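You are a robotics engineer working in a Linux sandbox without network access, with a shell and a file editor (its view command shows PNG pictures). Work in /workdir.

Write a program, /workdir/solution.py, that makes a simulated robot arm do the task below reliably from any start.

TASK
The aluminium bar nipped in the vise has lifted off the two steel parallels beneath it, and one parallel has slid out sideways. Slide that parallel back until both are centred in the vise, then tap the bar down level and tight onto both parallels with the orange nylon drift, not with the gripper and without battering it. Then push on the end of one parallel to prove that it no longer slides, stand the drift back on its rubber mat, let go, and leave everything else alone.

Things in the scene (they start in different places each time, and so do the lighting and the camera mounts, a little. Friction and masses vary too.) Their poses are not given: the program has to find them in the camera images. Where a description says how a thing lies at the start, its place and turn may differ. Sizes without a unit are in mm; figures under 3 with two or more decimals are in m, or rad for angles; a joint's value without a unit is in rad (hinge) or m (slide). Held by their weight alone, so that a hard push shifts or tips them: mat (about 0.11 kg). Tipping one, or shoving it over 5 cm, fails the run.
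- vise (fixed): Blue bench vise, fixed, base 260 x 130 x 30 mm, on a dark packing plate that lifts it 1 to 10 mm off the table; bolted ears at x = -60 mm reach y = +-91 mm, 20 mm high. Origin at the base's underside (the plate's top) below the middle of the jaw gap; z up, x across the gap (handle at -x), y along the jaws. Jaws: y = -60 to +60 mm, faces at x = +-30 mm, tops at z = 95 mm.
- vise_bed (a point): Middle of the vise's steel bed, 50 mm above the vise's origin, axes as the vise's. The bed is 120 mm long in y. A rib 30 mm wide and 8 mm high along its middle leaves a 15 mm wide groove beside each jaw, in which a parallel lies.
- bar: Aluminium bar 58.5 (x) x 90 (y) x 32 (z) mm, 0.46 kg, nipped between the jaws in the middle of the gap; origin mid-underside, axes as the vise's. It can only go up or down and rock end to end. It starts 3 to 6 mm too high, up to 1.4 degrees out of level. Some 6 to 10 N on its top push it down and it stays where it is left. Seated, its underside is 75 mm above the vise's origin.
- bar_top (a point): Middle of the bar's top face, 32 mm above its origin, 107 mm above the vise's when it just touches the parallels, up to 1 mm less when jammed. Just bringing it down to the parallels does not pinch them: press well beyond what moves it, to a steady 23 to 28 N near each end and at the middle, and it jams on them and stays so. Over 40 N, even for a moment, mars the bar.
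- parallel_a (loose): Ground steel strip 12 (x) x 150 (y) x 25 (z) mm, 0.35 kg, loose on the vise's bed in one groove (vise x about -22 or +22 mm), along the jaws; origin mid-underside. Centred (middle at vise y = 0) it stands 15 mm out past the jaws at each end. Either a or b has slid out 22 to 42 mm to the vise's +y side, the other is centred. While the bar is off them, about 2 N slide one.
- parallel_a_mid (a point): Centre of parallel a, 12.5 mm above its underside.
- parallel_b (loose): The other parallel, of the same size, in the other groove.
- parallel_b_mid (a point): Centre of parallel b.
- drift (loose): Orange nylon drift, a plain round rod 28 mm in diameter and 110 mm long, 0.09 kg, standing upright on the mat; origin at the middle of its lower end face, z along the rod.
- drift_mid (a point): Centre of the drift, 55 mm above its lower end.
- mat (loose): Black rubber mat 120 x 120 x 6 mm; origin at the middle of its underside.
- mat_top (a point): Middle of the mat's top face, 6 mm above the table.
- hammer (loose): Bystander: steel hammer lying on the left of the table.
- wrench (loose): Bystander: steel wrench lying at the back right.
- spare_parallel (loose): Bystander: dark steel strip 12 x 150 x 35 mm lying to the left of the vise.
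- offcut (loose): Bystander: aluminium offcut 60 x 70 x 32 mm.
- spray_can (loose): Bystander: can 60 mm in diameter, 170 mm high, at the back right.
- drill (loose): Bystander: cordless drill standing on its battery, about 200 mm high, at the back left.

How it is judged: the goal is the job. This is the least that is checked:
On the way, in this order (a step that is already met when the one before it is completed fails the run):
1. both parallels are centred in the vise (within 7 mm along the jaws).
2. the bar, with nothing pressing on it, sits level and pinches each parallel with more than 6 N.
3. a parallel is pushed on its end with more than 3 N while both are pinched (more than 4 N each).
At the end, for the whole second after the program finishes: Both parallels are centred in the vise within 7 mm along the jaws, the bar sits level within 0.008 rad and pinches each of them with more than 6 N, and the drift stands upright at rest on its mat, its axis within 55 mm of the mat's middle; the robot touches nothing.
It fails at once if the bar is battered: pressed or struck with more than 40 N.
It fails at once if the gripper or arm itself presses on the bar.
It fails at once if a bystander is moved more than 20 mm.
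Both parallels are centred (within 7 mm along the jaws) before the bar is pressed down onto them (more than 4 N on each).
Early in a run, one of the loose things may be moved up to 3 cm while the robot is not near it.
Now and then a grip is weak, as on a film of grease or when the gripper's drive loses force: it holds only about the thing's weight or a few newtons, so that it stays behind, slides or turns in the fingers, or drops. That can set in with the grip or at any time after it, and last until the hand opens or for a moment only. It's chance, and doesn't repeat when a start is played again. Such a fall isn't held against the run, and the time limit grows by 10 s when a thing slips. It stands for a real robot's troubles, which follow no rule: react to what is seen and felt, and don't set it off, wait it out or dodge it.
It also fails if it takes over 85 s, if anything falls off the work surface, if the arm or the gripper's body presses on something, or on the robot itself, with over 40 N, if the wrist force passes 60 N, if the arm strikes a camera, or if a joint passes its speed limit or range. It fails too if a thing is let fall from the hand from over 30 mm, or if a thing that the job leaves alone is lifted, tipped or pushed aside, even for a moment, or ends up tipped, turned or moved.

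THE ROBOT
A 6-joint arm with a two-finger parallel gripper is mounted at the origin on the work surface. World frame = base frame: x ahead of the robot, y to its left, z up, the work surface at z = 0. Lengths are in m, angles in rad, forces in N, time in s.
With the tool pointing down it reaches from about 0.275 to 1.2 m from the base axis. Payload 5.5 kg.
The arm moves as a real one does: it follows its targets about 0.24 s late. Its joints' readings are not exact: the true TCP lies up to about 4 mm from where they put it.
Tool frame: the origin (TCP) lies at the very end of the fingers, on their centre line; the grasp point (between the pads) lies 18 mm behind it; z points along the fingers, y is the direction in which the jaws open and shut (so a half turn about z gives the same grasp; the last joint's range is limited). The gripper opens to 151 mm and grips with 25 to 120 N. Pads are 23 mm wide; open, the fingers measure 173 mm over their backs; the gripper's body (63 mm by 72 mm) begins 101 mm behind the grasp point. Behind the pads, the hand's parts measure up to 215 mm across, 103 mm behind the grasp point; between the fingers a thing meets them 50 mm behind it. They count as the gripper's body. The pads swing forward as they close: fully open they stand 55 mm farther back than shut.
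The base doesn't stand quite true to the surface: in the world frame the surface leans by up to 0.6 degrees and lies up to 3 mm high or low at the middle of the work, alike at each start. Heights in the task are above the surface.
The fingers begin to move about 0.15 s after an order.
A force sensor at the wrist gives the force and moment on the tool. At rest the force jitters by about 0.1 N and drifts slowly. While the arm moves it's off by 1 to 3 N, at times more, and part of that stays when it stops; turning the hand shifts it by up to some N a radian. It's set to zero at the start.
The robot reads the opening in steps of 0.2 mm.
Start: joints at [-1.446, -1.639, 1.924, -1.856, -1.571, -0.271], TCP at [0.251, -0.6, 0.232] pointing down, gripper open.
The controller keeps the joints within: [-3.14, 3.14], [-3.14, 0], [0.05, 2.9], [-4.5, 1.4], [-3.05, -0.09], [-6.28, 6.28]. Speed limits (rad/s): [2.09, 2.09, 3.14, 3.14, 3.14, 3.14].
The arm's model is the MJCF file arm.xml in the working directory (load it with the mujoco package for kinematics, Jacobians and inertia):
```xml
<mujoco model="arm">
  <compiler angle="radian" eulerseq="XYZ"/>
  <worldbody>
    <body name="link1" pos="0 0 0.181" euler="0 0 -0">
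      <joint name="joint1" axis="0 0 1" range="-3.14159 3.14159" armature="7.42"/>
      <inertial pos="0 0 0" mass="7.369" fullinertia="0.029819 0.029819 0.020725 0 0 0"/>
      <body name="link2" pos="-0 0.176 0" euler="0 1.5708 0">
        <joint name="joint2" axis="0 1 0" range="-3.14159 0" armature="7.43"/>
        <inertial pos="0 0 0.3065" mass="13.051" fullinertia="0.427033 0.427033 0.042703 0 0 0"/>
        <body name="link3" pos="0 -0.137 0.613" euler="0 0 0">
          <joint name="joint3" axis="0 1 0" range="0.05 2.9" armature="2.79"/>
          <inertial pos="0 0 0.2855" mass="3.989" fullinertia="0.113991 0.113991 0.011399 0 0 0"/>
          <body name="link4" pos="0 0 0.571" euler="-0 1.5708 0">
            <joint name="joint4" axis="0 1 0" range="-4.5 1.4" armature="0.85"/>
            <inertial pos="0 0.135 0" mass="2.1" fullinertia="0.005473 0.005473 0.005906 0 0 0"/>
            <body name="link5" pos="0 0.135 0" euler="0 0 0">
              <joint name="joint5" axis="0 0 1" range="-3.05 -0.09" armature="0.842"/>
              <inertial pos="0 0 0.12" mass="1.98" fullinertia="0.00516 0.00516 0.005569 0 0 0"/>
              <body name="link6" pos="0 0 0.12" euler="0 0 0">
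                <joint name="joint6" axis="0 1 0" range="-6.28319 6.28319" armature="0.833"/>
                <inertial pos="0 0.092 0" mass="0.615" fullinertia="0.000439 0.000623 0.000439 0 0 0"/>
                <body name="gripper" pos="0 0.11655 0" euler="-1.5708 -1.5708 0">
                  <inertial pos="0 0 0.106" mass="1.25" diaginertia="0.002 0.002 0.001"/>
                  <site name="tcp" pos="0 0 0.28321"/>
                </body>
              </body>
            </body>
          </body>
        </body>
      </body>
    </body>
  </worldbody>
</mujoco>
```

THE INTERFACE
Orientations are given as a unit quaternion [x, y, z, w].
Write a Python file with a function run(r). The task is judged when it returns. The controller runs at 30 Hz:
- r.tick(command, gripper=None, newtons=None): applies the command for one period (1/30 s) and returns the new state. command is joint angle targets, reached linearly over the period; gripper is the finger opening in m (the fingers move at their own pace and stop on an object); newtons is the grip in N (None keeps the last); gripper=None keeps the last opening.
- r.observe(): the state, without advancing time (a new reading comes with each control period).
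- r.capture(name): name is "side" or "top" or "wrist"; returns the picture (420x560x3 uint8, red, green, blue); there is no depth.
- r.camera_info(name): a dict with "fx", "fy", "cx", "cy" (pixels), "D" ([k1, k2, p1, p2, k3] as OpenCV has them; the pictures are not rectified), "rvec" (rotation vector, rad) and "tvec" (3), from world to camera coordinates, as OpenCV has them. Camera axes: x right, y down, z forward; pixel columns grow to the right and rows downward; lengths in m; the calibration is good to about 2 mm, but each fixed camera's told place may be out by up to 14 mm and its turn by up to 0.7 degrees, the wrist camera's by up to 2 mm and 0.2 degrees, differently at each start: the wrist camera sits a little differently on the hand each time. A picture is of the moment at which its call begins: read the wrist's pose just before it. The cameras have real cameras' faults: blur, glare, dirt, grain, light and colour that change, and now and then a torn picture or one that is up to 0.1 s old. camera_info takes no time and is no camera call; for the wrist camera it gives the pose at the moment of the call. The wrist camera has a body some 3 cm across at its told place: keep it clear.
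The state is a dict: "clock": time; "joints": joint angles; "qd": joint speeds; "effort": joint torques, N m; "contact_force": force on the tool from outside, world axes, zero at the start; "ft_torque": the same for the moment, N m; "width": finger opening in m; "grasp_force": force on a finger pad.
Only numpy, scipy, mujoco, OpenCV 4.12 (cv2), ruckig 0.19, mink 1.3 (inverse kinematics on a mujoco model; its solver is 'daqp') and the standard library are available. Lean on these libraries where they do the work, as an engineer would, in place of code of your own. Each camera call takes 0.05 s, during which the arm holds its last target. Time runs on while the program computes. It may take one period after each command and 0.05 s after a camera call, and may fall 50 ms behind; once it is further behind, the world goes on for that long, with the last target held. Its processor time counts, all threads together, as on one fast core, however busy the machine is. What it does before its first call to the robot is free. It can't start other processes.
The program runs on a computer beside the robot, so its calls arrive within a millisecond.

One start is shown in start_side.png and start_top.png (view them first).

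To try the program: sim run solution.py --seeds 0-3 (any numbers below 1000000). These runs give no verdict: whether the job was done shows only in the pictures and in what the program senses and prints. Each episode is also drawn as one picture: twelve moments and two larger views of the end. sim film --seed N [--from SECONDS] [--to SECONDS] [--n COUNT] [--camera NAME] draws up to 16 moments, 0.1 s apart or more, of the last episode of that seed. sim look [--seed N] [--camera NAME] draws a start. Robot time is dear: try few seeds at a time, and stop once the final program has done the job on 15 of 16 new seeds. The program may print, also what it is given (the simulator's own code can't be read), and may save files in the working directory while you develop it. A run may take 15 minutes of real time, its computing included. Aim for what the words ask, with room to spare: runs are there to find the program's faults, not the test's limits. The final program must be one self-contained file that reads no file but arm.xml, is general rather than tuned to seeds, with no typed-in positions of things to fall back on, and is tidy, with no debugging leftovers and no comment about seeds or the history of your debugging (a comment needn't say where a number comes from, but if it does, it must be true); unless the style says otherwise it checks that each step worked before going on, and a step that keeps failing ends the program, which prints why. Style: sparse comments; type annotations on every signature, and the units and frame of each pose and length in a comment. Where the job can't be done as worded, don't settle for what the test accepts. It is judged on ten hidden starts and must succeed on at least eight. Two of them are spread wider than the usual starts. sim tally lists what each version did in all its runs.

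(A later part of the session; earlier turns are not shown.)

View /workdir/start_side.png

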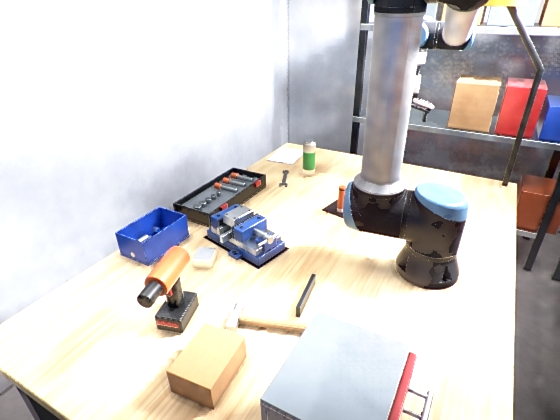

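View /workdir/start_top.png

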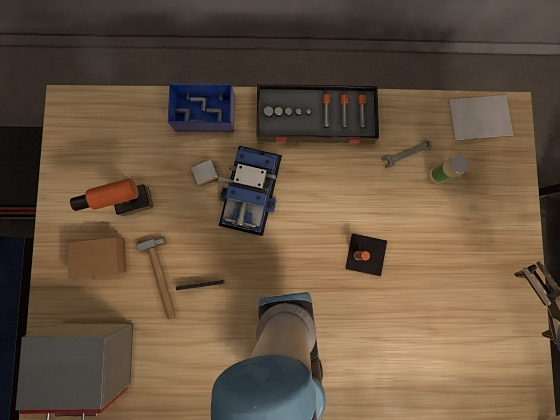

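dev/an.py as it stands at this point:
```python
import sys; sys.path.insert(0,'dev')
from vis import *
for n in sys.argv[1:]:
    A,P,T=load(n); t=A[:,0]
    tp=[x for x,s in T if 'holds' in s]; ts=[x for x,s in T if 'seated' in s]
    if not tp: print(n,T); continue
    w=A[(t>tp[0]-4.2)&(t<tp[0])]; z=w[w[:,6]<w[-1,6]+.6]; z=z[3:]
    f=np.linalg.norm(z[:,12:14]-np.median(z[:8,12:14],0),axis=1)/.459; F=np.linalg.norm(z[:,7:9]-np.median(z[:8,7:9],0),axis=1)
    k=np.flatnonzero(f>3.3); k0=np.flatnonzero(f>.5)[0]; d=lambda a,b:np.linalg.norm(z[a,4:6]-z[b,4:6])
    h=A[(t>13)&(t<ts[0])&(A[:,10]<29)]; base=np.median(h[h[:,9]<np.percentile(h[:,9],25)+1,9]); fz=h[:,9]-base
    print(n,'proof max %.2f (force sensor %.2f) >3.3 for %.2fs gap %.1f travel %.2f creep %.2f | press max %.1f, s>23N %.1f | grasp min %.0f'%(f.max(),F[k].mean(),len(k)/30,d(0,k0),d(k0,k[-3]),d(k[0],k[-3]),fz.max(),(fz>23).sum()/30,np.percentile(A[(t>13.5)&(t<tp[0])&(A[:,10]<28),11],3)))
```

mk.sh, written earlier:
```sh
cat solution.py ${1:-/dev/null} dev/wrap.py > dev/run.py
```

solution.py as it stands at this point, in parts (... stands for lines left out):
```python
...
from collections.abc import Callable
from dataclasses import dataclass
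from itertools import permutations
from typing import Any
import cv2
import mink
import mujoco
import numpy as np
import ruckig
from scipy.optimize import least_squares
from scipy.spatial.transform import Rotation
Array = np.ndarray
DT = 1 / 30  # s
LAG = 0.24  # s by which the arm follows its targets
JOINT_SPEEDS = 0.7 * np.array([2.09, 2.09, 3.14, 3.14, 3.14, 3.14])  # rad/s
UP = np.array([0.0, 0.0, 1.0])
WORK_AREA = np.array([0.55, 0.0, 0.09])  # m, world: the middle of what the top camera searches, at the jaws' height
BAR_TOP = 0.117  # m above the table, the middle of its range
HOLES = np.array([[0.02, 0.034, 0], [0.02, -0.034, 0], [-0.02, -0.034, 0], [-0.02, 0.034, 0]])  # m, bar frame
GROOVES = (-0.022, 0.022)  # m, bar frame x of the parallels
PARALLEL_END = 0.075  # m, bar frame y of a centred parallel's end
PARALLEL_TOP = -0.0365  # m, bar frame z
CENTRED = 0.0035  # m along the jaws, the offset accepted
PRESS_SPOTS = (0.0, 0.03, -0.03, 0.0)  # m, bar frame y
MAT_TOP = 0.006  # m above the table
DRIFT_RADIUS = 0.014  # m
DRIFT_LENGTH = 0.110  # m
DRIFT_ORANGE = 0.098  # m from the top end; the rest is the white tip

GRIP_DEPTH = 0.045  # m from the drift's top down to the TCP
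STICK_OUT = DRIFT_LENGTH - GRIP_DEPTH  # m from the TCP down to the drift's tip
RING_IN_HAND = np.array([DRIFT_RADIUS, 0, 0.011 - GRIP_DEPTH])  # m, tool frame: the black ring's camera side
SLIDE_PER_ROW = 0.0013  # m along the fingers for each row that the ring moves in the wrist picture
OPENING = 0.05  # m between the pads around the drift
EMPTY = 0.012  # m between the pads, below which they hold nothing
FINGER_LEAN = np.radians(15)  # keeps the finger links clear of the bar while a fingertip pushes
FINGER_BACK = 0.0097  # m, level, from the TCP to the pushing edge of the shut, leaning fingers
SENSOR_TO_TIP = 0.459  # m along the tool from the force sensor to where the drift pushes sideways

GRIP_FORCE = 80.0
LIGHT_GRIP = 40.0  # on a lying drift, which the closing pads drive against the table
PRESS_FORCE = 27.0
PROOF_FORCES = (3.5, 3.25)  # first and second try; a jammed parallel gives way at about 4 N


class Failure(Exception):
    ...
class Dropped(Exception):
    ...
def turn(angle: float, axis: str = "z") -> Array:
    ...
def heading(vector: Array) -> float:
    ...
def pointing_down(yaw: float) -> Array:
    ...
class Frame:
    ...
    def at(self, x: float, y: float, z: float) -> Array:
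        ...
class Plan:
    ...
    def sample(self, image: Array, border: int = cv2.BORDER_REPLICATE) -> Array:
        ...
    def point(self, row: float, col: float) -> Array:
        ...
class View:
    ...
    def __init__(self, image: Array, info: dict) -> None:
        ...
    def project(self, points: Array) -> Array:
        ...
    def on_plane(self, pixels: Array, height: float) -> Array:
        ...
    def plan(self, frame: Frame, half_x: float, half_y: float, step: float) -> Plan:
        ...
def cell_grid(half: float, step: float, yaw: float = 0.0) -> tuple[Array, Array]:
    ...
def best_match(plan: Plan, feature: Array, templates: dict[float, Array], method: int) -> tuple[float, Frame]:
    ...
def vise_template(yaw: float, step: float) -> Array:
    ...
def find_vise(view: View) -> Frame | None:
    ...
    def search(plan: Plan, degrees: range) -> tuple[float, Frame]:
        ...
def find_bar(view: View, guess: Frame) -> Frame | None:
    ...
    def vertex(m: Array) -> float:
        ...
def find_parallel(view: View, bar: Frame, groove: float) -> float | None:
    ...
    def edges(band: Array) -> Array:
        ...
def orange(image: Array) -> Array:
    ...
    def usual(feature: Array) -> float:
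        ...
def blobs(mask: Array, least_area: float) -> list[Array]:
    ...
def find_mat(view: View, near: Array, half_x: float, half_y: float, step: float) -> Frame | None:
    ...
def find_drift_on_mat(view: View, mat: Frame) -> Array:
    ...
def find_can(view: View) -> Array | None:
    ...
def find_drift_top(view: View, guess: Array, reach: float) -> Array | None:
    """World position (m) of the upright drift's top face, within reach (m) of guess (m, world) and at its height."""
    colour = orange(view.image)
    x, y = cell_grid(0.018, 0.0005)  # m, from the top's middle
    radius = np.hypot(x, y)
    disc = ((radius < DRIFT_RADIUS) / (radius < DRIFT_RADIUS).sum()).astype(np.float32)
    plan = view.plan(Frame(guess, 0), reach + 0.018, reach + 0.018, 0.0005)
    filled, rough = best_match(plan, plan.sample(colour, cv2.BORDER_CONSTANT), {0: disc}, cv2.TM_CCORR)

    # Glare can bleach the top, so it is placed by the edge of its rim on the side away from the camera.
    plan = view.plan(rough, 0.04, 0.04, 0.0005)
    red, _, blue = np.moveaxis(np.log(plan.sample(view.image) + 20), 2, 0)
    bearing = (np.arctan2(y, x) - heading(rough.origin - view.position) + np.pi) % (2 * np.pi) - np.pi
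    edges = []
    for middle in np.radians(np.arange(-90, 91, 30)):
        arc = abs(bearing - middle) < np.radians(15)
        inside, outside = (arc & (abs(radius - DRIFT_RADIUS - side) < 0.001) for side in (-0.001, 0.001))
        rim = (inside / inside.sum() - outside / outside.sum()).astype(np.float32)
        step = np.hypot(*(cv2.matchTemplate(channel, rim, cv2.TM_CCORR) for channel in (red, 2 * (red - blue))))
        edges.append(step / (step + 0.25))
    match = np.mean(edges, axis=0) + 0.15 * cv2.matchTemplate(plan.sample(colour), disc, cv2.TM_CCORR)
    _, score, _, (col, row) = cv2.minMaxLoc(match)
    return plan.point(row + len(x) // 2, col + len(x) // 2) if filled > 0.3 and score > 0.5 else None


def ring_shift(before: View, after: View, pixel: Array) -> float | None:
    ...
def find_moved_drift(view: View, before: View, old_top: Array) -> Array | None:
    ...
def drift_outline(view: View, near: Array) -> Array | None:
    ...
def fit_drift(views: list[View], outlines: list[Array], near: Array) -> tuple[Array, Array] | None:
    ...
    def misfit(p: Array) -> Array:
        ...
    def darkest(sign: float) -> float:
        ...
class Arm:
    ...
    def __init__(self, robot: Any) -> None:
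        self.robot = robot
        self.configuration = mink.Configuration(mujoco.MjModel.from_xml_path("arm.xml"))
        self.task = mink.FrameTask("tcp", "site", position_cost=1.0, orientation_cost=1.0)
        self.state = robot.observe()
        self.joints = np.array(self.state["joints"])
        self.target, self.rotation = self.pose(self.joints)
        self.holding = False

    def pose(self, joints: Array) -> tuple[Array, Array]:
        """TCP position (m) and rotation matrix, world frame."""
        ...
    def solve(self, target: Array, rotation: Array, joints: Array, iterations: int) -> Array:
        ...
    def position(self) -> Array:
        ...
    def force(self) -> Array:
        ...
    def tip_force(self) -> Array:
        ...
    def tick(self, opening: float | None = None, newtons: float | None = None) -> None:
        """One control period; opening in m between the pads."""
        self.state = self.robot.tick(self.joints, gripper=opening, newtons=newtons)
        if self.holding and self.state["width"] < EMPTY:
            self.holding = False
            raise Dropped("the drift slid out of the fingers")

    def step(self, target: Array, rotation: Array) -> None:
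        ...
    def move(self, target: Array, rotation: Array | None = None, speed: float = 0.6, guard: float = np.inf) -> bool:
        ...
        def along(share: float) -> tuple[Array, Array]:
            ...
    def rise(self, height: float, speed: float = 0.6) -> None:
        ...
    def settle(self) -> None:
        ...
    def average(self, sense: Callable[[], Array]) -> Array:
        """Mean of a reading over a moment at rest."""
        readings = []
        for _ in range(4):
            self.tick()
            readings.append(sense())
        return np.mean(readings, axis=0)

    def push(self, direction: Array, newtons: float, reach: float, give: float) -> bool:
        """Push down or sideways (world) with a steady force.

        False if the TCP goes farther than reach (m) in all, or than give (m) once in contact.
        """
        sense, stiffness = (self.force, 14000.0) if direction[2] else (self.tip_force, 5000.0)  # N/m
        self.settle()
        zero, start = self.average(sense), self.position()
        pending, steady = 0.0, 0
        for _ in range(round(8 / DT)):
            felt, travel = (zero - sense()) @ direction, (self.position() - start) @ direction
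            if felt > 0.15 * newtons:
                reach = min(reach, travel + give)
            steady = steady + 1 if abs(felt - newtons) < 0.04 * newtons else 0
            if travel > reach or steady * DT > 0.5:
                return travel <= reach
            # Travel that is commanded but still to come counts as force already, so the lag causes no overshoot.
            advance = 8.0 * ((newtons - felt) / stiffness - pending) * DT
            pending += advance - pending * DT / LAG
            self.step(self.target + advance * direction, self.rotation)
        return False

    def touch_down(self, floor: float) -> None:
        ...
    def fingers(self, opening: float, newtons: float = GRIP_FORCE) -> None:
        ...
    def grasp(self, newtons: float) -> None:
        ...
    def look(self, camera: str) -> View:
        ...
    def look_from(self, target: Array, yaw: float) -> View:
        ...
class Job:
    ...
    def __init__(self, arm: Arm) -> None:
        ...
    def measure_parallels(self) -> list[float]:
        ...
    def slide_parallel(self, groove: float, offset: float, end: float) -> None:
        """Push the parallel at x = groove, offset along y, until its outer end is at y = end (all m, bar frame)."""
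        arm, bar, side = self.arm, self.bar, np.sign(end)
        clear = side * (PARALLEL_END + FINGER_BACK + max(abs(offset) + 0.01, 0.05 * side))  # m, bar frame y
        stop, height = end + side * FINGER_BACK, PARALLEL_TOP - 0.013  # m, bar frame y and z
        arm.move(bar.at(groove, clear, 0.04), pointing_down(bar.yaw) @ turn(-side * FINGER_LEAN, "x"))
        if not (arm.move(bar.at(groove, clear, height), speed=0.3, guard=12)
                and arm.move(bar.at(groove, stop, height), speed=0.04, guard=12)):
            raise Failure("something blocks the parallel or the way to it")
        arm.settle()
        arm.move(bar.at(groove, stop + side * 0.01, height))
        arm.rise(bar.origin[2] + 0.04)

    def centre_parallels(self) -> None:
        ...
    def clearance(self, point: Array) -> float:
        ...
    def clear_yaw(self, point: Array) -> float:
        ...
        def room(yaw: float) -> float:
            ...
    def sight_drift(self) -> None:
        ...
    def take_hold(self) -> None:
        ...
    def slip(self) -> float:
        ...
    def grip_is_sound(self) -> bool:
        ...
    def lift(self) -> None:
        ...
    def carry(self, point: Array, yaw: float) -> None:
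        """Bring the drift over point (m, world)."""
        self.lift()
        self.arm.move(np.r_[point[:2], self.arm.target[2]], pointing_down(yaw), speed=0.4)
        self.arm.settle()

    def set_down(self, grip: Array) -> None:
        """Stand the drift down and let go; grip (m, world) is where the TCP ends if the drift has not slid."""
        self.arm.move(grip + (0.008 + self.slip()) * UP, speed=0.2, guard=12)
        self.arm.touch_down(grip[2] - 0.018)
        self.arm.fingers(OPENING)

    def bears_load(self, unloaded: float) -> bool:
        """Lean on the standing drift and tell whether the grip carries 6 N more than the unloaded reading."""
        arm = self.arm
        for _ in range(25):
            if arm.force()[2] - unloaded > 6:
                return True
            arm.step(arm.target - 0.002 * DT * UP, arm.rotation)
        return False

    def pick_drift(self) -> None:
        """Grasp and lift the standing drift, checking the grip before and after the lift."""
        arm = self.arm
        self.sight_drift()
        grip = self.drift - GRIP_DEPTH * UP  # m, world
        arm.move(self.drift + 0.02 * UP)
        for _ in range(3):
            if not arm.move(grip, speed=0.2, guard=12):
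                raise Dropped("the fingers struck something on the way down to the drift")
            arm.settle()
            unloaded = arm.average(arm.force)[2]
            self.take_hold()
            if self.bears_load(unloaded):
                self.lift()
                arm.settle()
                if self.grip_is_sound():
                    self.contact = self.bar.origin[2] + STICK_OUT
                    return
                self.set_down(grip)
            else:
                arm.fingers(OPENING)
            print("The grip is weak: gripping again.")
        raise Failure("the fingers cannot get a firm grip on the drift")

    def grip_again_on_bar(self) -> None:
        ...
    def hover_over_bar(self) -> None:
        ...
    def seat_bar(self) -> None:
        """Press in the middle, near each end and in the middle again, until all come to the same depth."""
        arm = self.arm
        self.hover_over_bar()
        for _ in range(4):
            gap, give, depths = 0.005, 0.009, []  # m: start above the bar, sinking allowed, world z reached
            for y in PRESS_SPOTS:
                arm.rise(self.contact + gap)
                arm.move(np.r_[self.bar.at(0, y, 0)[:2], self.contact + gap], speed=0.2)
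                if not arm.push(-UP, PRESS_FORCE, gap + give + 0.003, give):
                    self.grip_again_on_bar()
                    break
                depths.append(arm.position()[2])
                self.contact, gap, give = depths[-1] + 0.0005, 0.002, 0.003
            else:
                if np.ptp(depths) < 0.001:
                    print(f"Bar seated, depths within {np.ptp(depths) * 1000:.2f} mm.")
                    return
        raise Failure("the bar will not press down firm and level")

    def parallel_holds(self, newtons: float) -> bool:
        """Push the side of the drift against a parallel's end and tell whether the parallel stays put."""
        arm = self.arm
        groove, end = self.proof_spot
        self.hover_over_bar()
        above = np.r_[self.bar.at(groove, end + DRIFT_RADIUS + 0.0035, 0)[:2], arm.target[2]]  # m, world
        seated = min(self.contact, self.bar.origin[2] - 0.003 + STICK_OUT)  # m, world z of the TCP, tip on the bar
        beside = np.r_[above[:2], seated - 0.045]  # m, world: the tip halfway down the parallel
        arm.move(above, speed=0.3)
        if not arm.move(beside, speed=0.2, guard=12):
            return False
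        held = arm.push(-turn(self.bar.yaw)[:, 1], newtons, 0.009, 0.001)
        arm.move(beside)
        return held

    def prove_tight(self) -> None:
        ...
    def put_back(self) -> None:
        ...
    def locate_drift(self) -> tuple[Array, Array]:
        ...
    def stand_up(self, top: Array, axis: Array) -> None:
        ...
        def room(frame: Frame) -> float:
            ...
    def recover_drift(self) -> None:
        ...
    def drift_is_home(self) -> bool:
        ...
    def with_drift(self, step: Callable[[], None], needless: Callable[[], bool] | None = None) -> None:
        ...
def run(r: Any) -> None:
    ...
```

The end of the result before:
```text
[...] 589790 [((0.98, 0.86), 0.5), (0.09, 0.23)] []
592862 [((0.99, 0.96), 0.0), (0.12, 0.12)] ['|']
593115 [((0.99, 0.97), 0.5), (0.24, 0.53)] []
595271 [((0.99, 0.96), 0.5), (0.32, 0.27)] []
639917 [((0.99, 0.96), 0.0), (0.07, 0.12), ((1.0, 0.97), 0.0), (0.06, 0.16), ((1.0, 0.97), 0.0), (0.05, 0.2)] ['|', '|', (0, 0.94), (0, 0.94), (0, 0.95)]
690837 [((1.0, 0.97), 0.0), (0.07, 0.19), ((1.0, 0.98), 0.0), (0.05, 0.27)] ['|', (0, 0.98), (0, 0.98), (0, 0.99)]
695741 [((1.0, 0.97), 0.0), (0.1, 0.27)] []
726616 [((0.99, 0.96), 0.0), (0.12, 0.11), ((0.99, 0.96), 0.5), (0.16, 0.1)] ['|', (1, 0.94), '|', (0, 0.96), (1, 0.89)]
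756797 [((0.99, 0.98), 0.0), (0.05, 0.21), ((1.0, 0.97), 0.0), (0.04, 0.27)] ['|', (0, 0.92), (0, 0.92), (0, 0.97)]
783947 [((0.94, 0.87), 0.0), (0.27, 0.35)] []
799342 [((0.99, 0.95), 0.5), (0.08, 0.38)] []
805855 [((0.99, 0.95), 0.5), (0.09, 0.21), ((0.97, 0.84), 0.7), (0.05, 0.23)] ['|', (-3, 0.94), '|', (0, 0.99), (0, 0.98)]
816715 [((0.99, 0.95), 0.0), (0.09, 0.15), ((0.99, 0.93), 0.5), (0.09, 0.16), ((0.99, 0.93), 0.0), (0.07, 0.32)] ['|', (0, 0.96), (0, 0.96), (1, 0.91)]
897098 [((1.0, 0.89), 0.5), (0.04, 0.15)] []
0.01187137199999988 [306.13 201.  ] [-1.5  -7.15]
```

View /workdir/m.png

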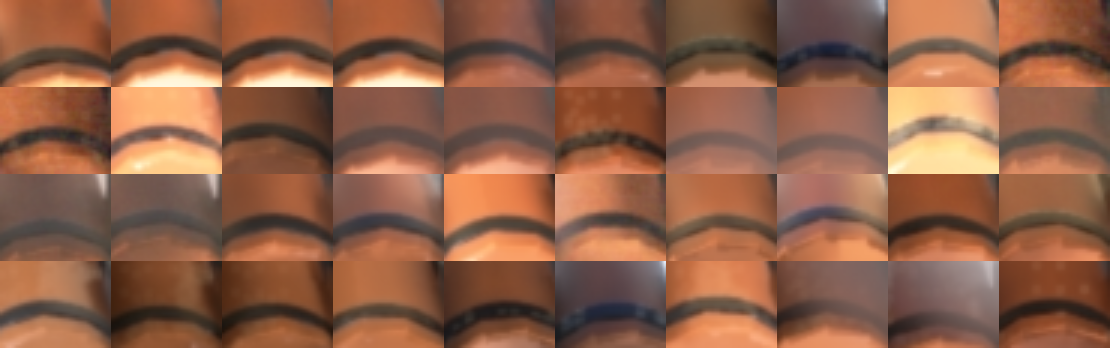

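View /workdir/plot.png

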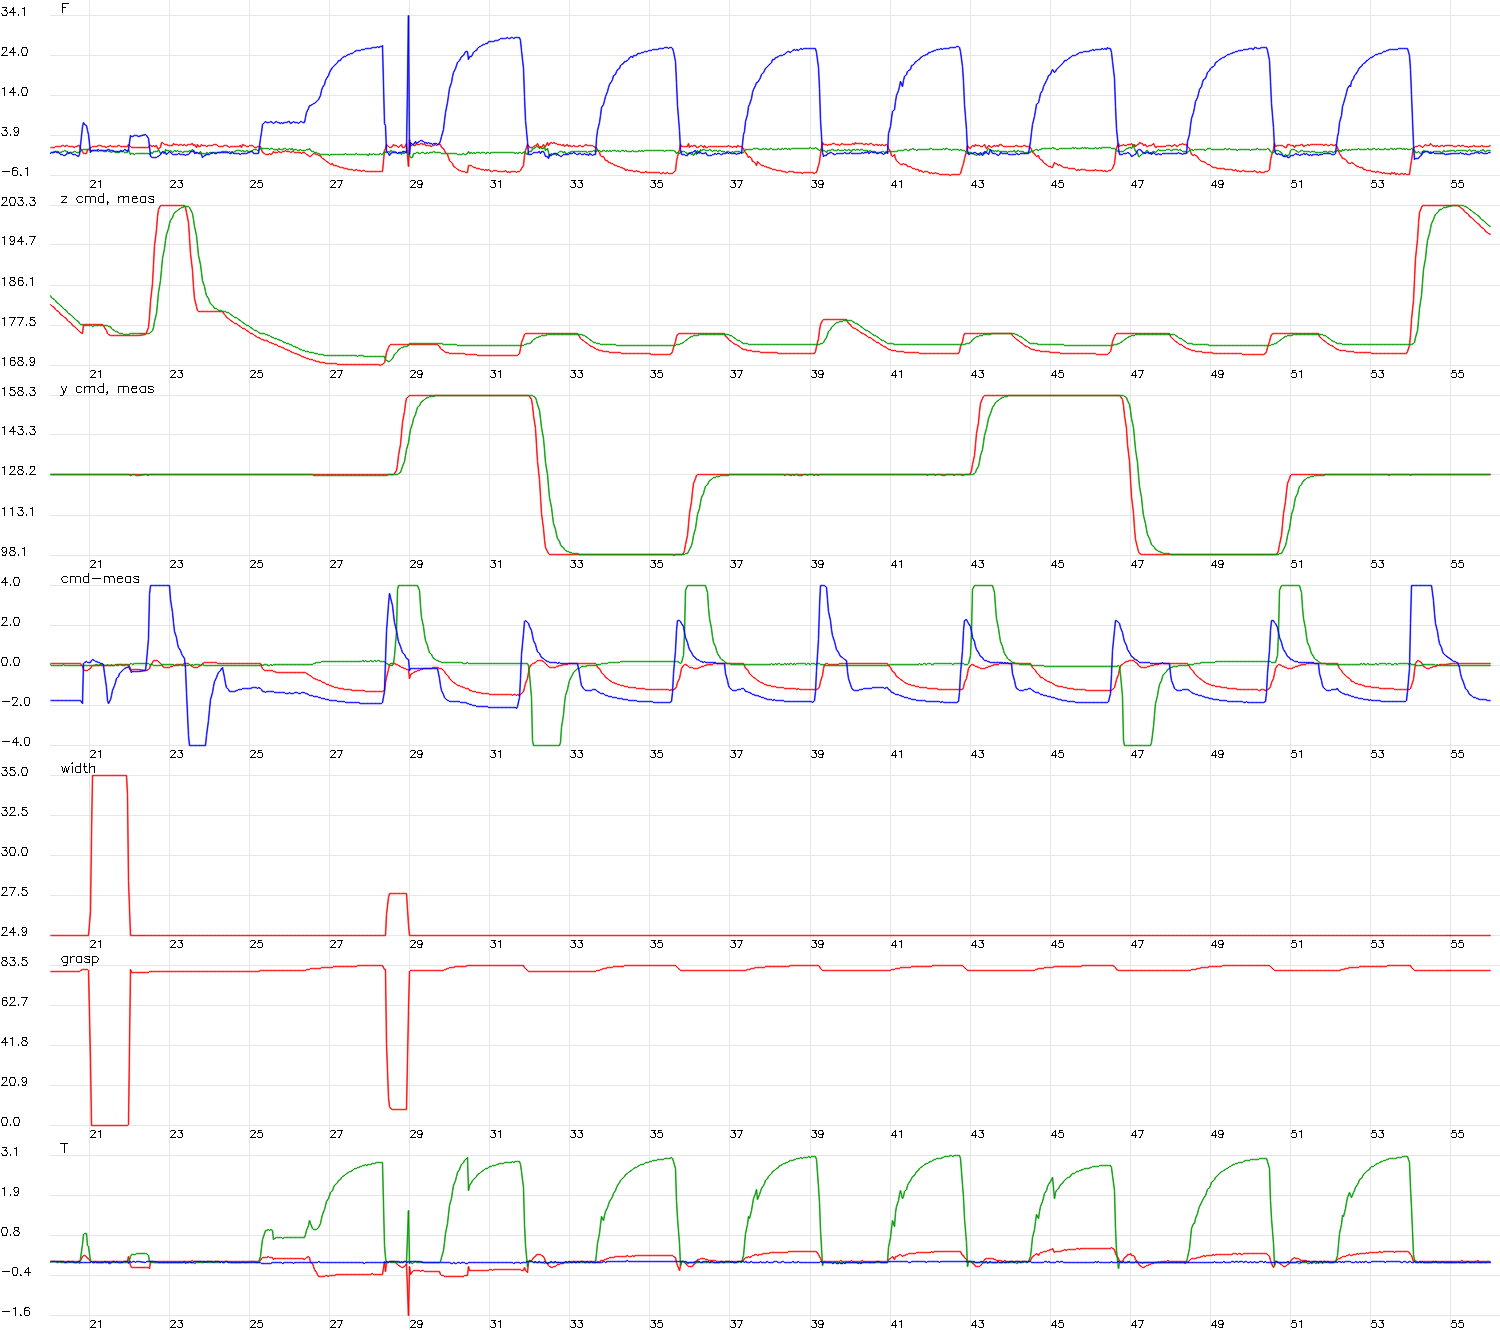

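```bash
cd /workdir; python - <<'E'
s=open('solution.py').read()
def rep(a,b,n=1):
    global s
    assert s.count(a)==n,(s.count(a),a); s=s.replace(a,b)
rep("filled > 0.3 and score > 0.5","filled > 0.3 and score > 0.62")
rep("SLIDE_PER_ROW = 0.0013","SLIDE_PER_ROW = 0.0014")
rep("GRIP_FORCE = 80.0","GRIP_FORCE = 65.0")
rep('''        self.holding = False

    def pose''','''        self.holding = False
        self.unloaded = 0.0  # the upward force read when the tool was last known to be free

    def pose''')
rep('''    def push(self''','''    def tare(self) -> None:
        self.settle()
        self.unloaded = self.average(self.force)[2]

    def push(self''')
rep('''        pending, steady = 0.0, 0
''','''        zero[2] = min(zero[2], self.unloaded + 1.5)  # a drift that has slid down may be touching already
        pending, steady = 0.0, 0  # m, periods
''')
rep("def bears_load(self, unloaded: float)","def bears_load(self)")
rep("whether the grip carries 6 N more than the unloaded reading.","whether the grip carries 6 N.")
rep("arm.force()[2] - unloaded > 6","arm.force()[2] - arm.unloaded > 6")
rep('''            arm.settle()
            unloaded = arm.average(arm.force)[2]
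''','''            arm.tare()
''')
rep("self.bears_load(unloaded)","self.bears_load()")
rep('''        self.hover_over_bar()
        for _ in range(4):
''','''        self.hover_over_bar()
        arm.tare()
        for _ in range(4):
''')
open('solution.py','w').write(s)
E
awk 'length>120' solution.py; sh dev/mk.sh; sim run dev/run.py --seeds 2000,2007 | grep -v -e printed -e drawn; python dev/an.py 501647 021079
```

```text
seed 2000: ran (50.37 s)
  peaks (forces smoothed over 0.04 s; joint_speed as a share of its limit): {'wrist_N': 26.9, 'joint_speed': 0.64}
    log 501647
    8.5 Parallels centred, offsets [ 0.5 -0.5] mm.
    34.1 Bar seated, depths within 0.10 mm.
    41.1 The parallel holds against 3.5 N.
    48.9 Done: the drift stands on its mat.
seed 2007: ran (48.27 s)
  peaks (forces smoothed over 0.04 s; joint_speed as a share of its limit): {'wrist_N': 27.02, 'joint_speed': 0.5}
    log 021079
    8.1 Parallels centred, offsets [-1.5  1. ] mm.
    32.1 Bar seated, depths within 0.21 mm.
    39.5 The parallel holds against 3.5 N.
    46.8 Done: the drift stands on its mat.
2 run
501647 proof max 3.48 (force sensor 3.74) >3.3 for 0.70s gap 3.3 travel 0.34 creep 0.02 | press max 26.9, s>23N 5.0 | grasp min 65
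021079 proof max 3.48 (force sensor 3.43) >3.3 for 0.70s gap 4.3 travel 0.35 creep 0.03 | press max 27.1, s>23N 4.8 | grasp min 65
```

```bash
cd /workdir; sim run solution.py --seeds 3000-3015 > o.txt; grep -v -e printed -e drawn o.txt; python - <<'E'
import re,cv2,numpy as np
I=[cv2.imread(p) for p in re.findall(r'picture: (\S+)',open('o.txt').read())]
I=[cv2.resize(i[675:],None,fx=.5,fy=.5,interpolation=cv2.INTER_AREA) for i in I]; I+=[I[0]*0]*(-len(I)%3)
cv2.imwrite('m.png',np.vstack([np.hstack(I[k:k+3]) for k in range(0,len(I),3)]))
E
sim tally | tail -8
```

View /workdir/m.png

```text
seed 3000: ran (49.73 s)
  peaks (forces smoothed over 0.04 s; joint_speed as a share of its limit): {'wrist_N': 26.76, 'joint_speed': 0.59}
    Parallels centred, offsets [-1.  0.] mm.
    Bar seated, depths within 0.08 mm.
    The parallel holds against 3.5 N.
    Done: the drift stands on its mat.
seed 3001: ran (50.0 s)
  peaks (forces smoothed over 0.04 s; joint_speed as a share of its limit): {'wrist_N': 26.92, 'joint_speed': 0.57}
    Parallels centred, offsets [-1.  0.] mm.
    Bar seated, depths within 0.17 mm.
    The parallel holds against 3.5 N.
    Done: the drift stands on its mat.
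seed 3002: ran (55.5 s)
  peaks (forces smoothed over 0.04 s; joint_speed as a share of its limit): {'wrist_N': 26.96, 'joint_speed': 0.55}
    Parallels centred, offsets [ 0.5 -0.5] mm.
    The grip is weak: gripping again.
    Bar seated, depths within 0.10 mm.
    The parallel holds against 3.5 N.
    Done: the drift stands on its mat.
seed 3003: ran (48.83 s)
  peaks (forces smoothed over 0.04 s; joint_speed as a share of its limit): {'wrist_N': 26.94, 'joint_speed': 0.62}
    Parallels centred, offsets [1. 0.] mm.
    Bar seated, depths within 0.09 mm.
    The parallel holds against 3.5 N.
    Done: the drift stands on its mat.
seed 3004: ran (60.3 s)
  peaks (forces smoothed over 0.04 s; joint_speed as a share of its limit): {'wrist_N': 26.45, 'joint_speed': 0.63}
    Parallels centred, offsets [ 0.5 -1. ] mm.
    Looking for the drift: the drift slid out of the fingers.
    Bar seated, depths within 0.12 mm.
    The parallel holds against 3.5 N.
    Done: the drift stands on its mat.
seed 3005: ran (51.6 s)
  peaks (forces smoothed over 0.04 s; joint_speed as a share of its limit): {'wrist_N': 27.32, 'joint_speed': 0.61}
    Parallels centred, offsets [0. 2.] mm.
    Bar seated, depths within 0.17 mm.
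    The parallel holds against 3.5 N.
    Done: the drift stands on its mat.
seed 3006: ran (48.97 s)
  peaks (forces smoothed over 0.04 s; joint_speed as a share of its limit): {'wrist_N': 26.86, 'joint_speed': 0.61}
    Parallels centred, offsets [ 1. -2.] mm.
    Bar seated, depths within 0.10 mm.
    The parallel holds against 3.5 N.
    Done: the drift stands on its mat.
seed 3007: ran (50.77 s)
  peaks (forces smoothed over 0.04 s; joint_speed as a share of its limit): {'wrist_N': 26.71, 'joint_speed': 0.58}
    Parallels centred, offsets [0.5 1. ] mm.
    Bar seated, depths within 0.11 mm.
    The parallel holds against 3.5 N.
    Done: the drift stands on its mat.
seed 3008: ran (49.77 s)
  peaks (forces smoothed over 0.04 s; joint_speed as a share of its limit): {'wrist_N': 27.02, 'joint_speed': 0.54}
    Parallels centred, offsets [-1.5  1. ] mm.
    Bar seated, depths within 0.17 mm.
    The parallel holds against 3.5 N.
    Done: the drift stands on its mat.
seed 3009: ran (48.47 s)
  peaks (forces smoothed over 0.04 s; joint_speed as a share of its limit): {'wrist_N': 26.19, 'joint_speed': 0.52}
    Parallels centred, offsets [ 0.5 -1.5] mm.
    Bar seated, depths within 0.13 mm.
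    The parallel holds against 3.5 N.
    Done: the drift stands on its mat.
seed 3010: ran (49.73 s)
  peaks (forces smoothed over 0.04 s; joint_speed as a share of its limit): {'wrist_N': 26.63, 'joint_speed': 0.57}
    Parallels centred, offsets [1.5 2. ] mm.
    Bar seated, depths within 0.14 mm.
    The parallel holds against 3.5 N.
    Done: the drift stands on its mat.
seed 3011: ran (48.13 s)
  peaks (forces smoothed over 0.04 s; joint_speed as a share of its limit): {'wrist_N': 26.96, 'joint_speed': 0.54}
    Parallels centred, offsets [1.5 2. ] mm.
    Bar seated, depths within 0.15 mm.
    The parallel holds against 3.5 N.
    Done: the drift stands on its mat.
seed 3012: ran (49.63 s)
  peaks (forces smoothed over 0.04 s; joint_speed as a share of its limit): {'wrist_N': 26.48, 'joint_speed': 0.58}
    Parallels centred, offsets [1.5 1.5] mm.
    Bar seated, depths within 0.18 mm.
    The parallel holds against 3.5 N.
    Done: the drift stands on its mat.
seed 3013: ran (48.2 s)
  peaks (forces smoothed over 0.04 s; joint_speed as a share of its limit): {'wrist_N': 26.58, 'joint_speed': 0.54}
    Parallels centred, offsets [ 1.5 -1. ] mm.
    Bar seated, depths within 0.17 mm.
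    The parallel holds against 3.5 N.
    Done: the drift stands on its mat.
seed 3014: ran (50.7 s)
  peaks (forces smoothed over 0.04 s; joint_speed as a share of its limit): {'wrist_N': 26.16, 'joint_speed': 0.59}
    Parallels centred, offsets [1.5 0.5] mm.
    Bar seated, depths within 0.14 mm.
    The parallel holds against 3.5 N.
    Done: the drift stands on its mat.
seed 3015: ran (51.58 s)
  peaks (forces smoothed over 0.04 s; joint_speed as a share of its limit): {'wrist_N': 26.86, 'joint_speed': 0.51}
    Parallels centred, offsets [-0.5 -2. ] mm.
    The grip is weak: gripping again.
    Bar seated, depths within 0.10 mm.
    The parallel holds against 3.5 N.
    Done: the drift stands on its mat.
16 run
version 8, dev/run.py: 3 runs, on seeds 7,12,29; peak wrist force 31 N, highest fall 96 mm, largest shift of a thing to be left alone 1 mm
version 9, dev/run.py: 2 runs, on seeds 12,29; peak wrist force 30 N, highest fall 96 mm, largest shift of a thing to be left alone 0 mm
version 10, dev/run.py: 12 runs, on seeds 100-111; peak wrist force 28 N, highest fall 0 mm, largest shift of a thing to be left alone 0 mm
version 11, dev/run.py: 4 runs, on seeds 100-103; peak wrist force 28 N, highest fall 128 mm, largest shift of a thing to be left alone 0 mm
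version 12, solution.py: 16 runs, on seeds 2000-2015; peak wrist force 27 N, highest fall 0 mm, largest shift of a thing to be left alone 0 mm
version 13, dev/run.py: 2 runs, on seeds 2000,2007; peak wrist force 29 N, highest fall 0 mm, largest shift of a thing to be left alone 0 mm
version 14, dev/run.py: 2 runs, on seeds 2000,2007; peak wrist force 27 N, highest fall 0 mm, largest shift of a thing to be left alone 0 mm
version 15, solution.py as it stands: 16 runs, on seeds 3000-3015; peak wrist force 27 N, highest fall 0 mm, largest shift of a thing to be left alone 0 mm
```

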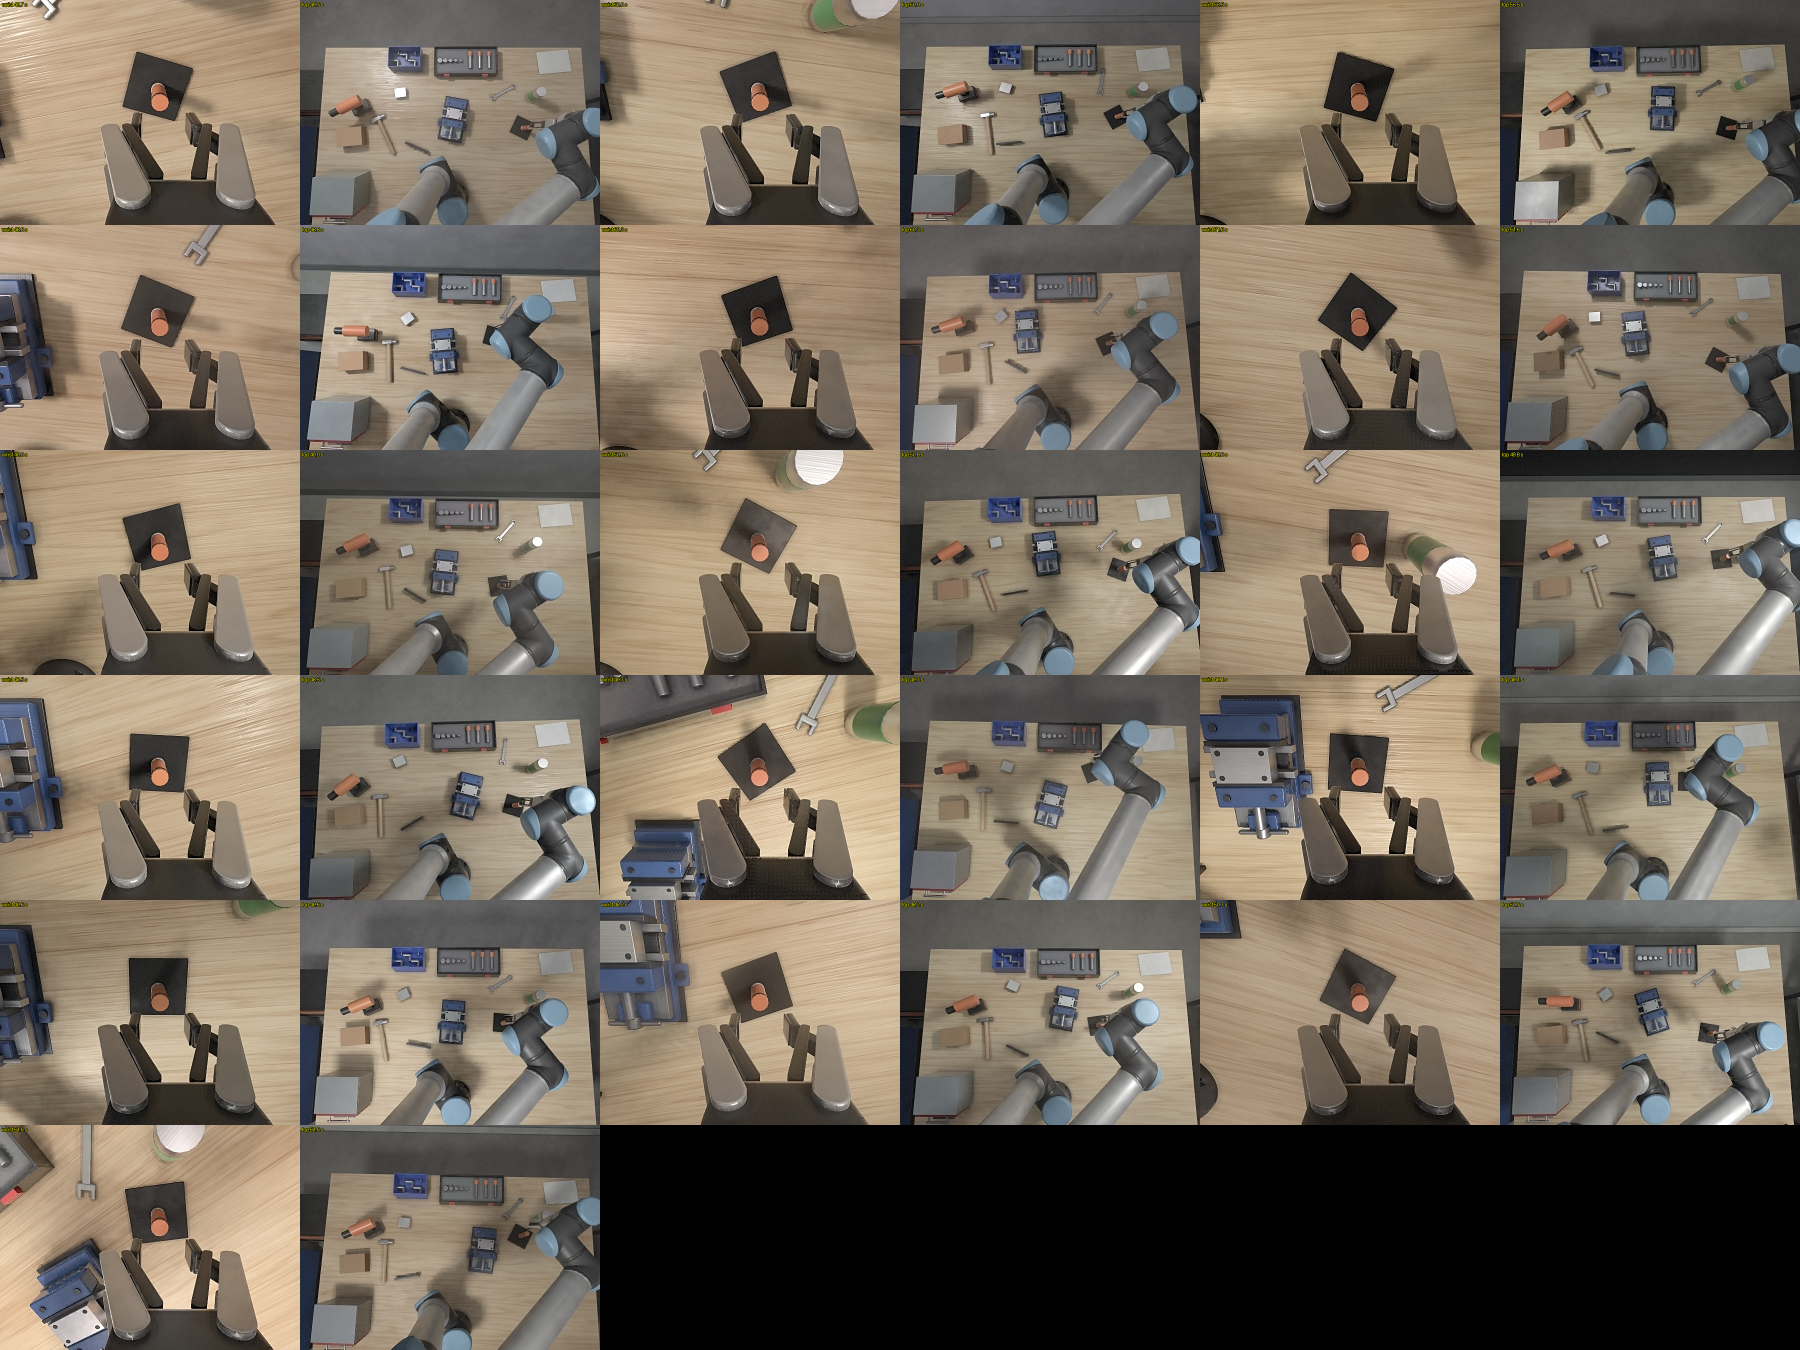

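```bash
cd /workdir; sim tally; grep -n -i -E "seed|debug|pickle|open\(" solution.py; wc -l solution.py
```

```text
versions 1-3: 7 runs
version 4, dev/run.py: 3 runs, on seeds 0-2; peak wrist force 27 N, highest fall 0 mm, largest shift of a thing to be left alone 0 mm
version 5, dev/run.py: 4 runs, on seeds 3-6; peak wrist force 27 N, highest fall 0 mm, largest shift of a thing to be left alone 0 mm
version 6, dev/run.py: 24 runs, on seeds 4,7-29; peak wrist force 2 N, highest fall 0 mm, largest shift of a thing to be left alone 0 mm
version 7, dev/run.py: 2 runs, on seeds 11,23; peak wrist force 27 N, highest fall 104 mm, largest shift of a thing to be left alone 0 mm
version 8, dev/run.py: 3 runs, on seeds 7,12,29; peak wrist force 31 N, highest fall 96 mm, largest shift of a thing to be left alone 1 mm
version 9, dev/run.py: 2 runs, on seeds 12,29; peak wrist force 30 N, highest fall 96 mm, largest shift of a thing to be left alone 0 mm
version 10, dev/run.py: 12 runs, on seeds 100-111; peak wrist force 28 N, highest fall 0 mm, largest shift of a thing to be left alone 0 mm
version 11, dev/run.py: 4 runs, on seeds 100-103; peak wrist force 28 N, highest fall 128 mm, largest shift of a thing to be left alone 0 mm
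version 12, solution.py: 16 runs, on seeds 2000-2015; peak wrist force 27 N, highest fall 0 mm, largest shift of a thing to be left alone 0 mm
version 13, dev/run.py: 2 runs, on seeds 2000,2007; peak wrist force 29 N, highest fall 0 mm, largest shift of a thing to be left alone 0 mm
version 14, dev/run.py: 2 runs, on seeds 2000,2007; peak wrist force 27 N, highest fall 0 mm, largest shift of a thing to be left alone 0 mm
version 15, solution.py as it stands: 16 runs, on seeds 3000-3015; peak wrist force 27 N, highest fall 0 mm, largest shift of a thing to be left alone 0 mm
922 solution.py
```

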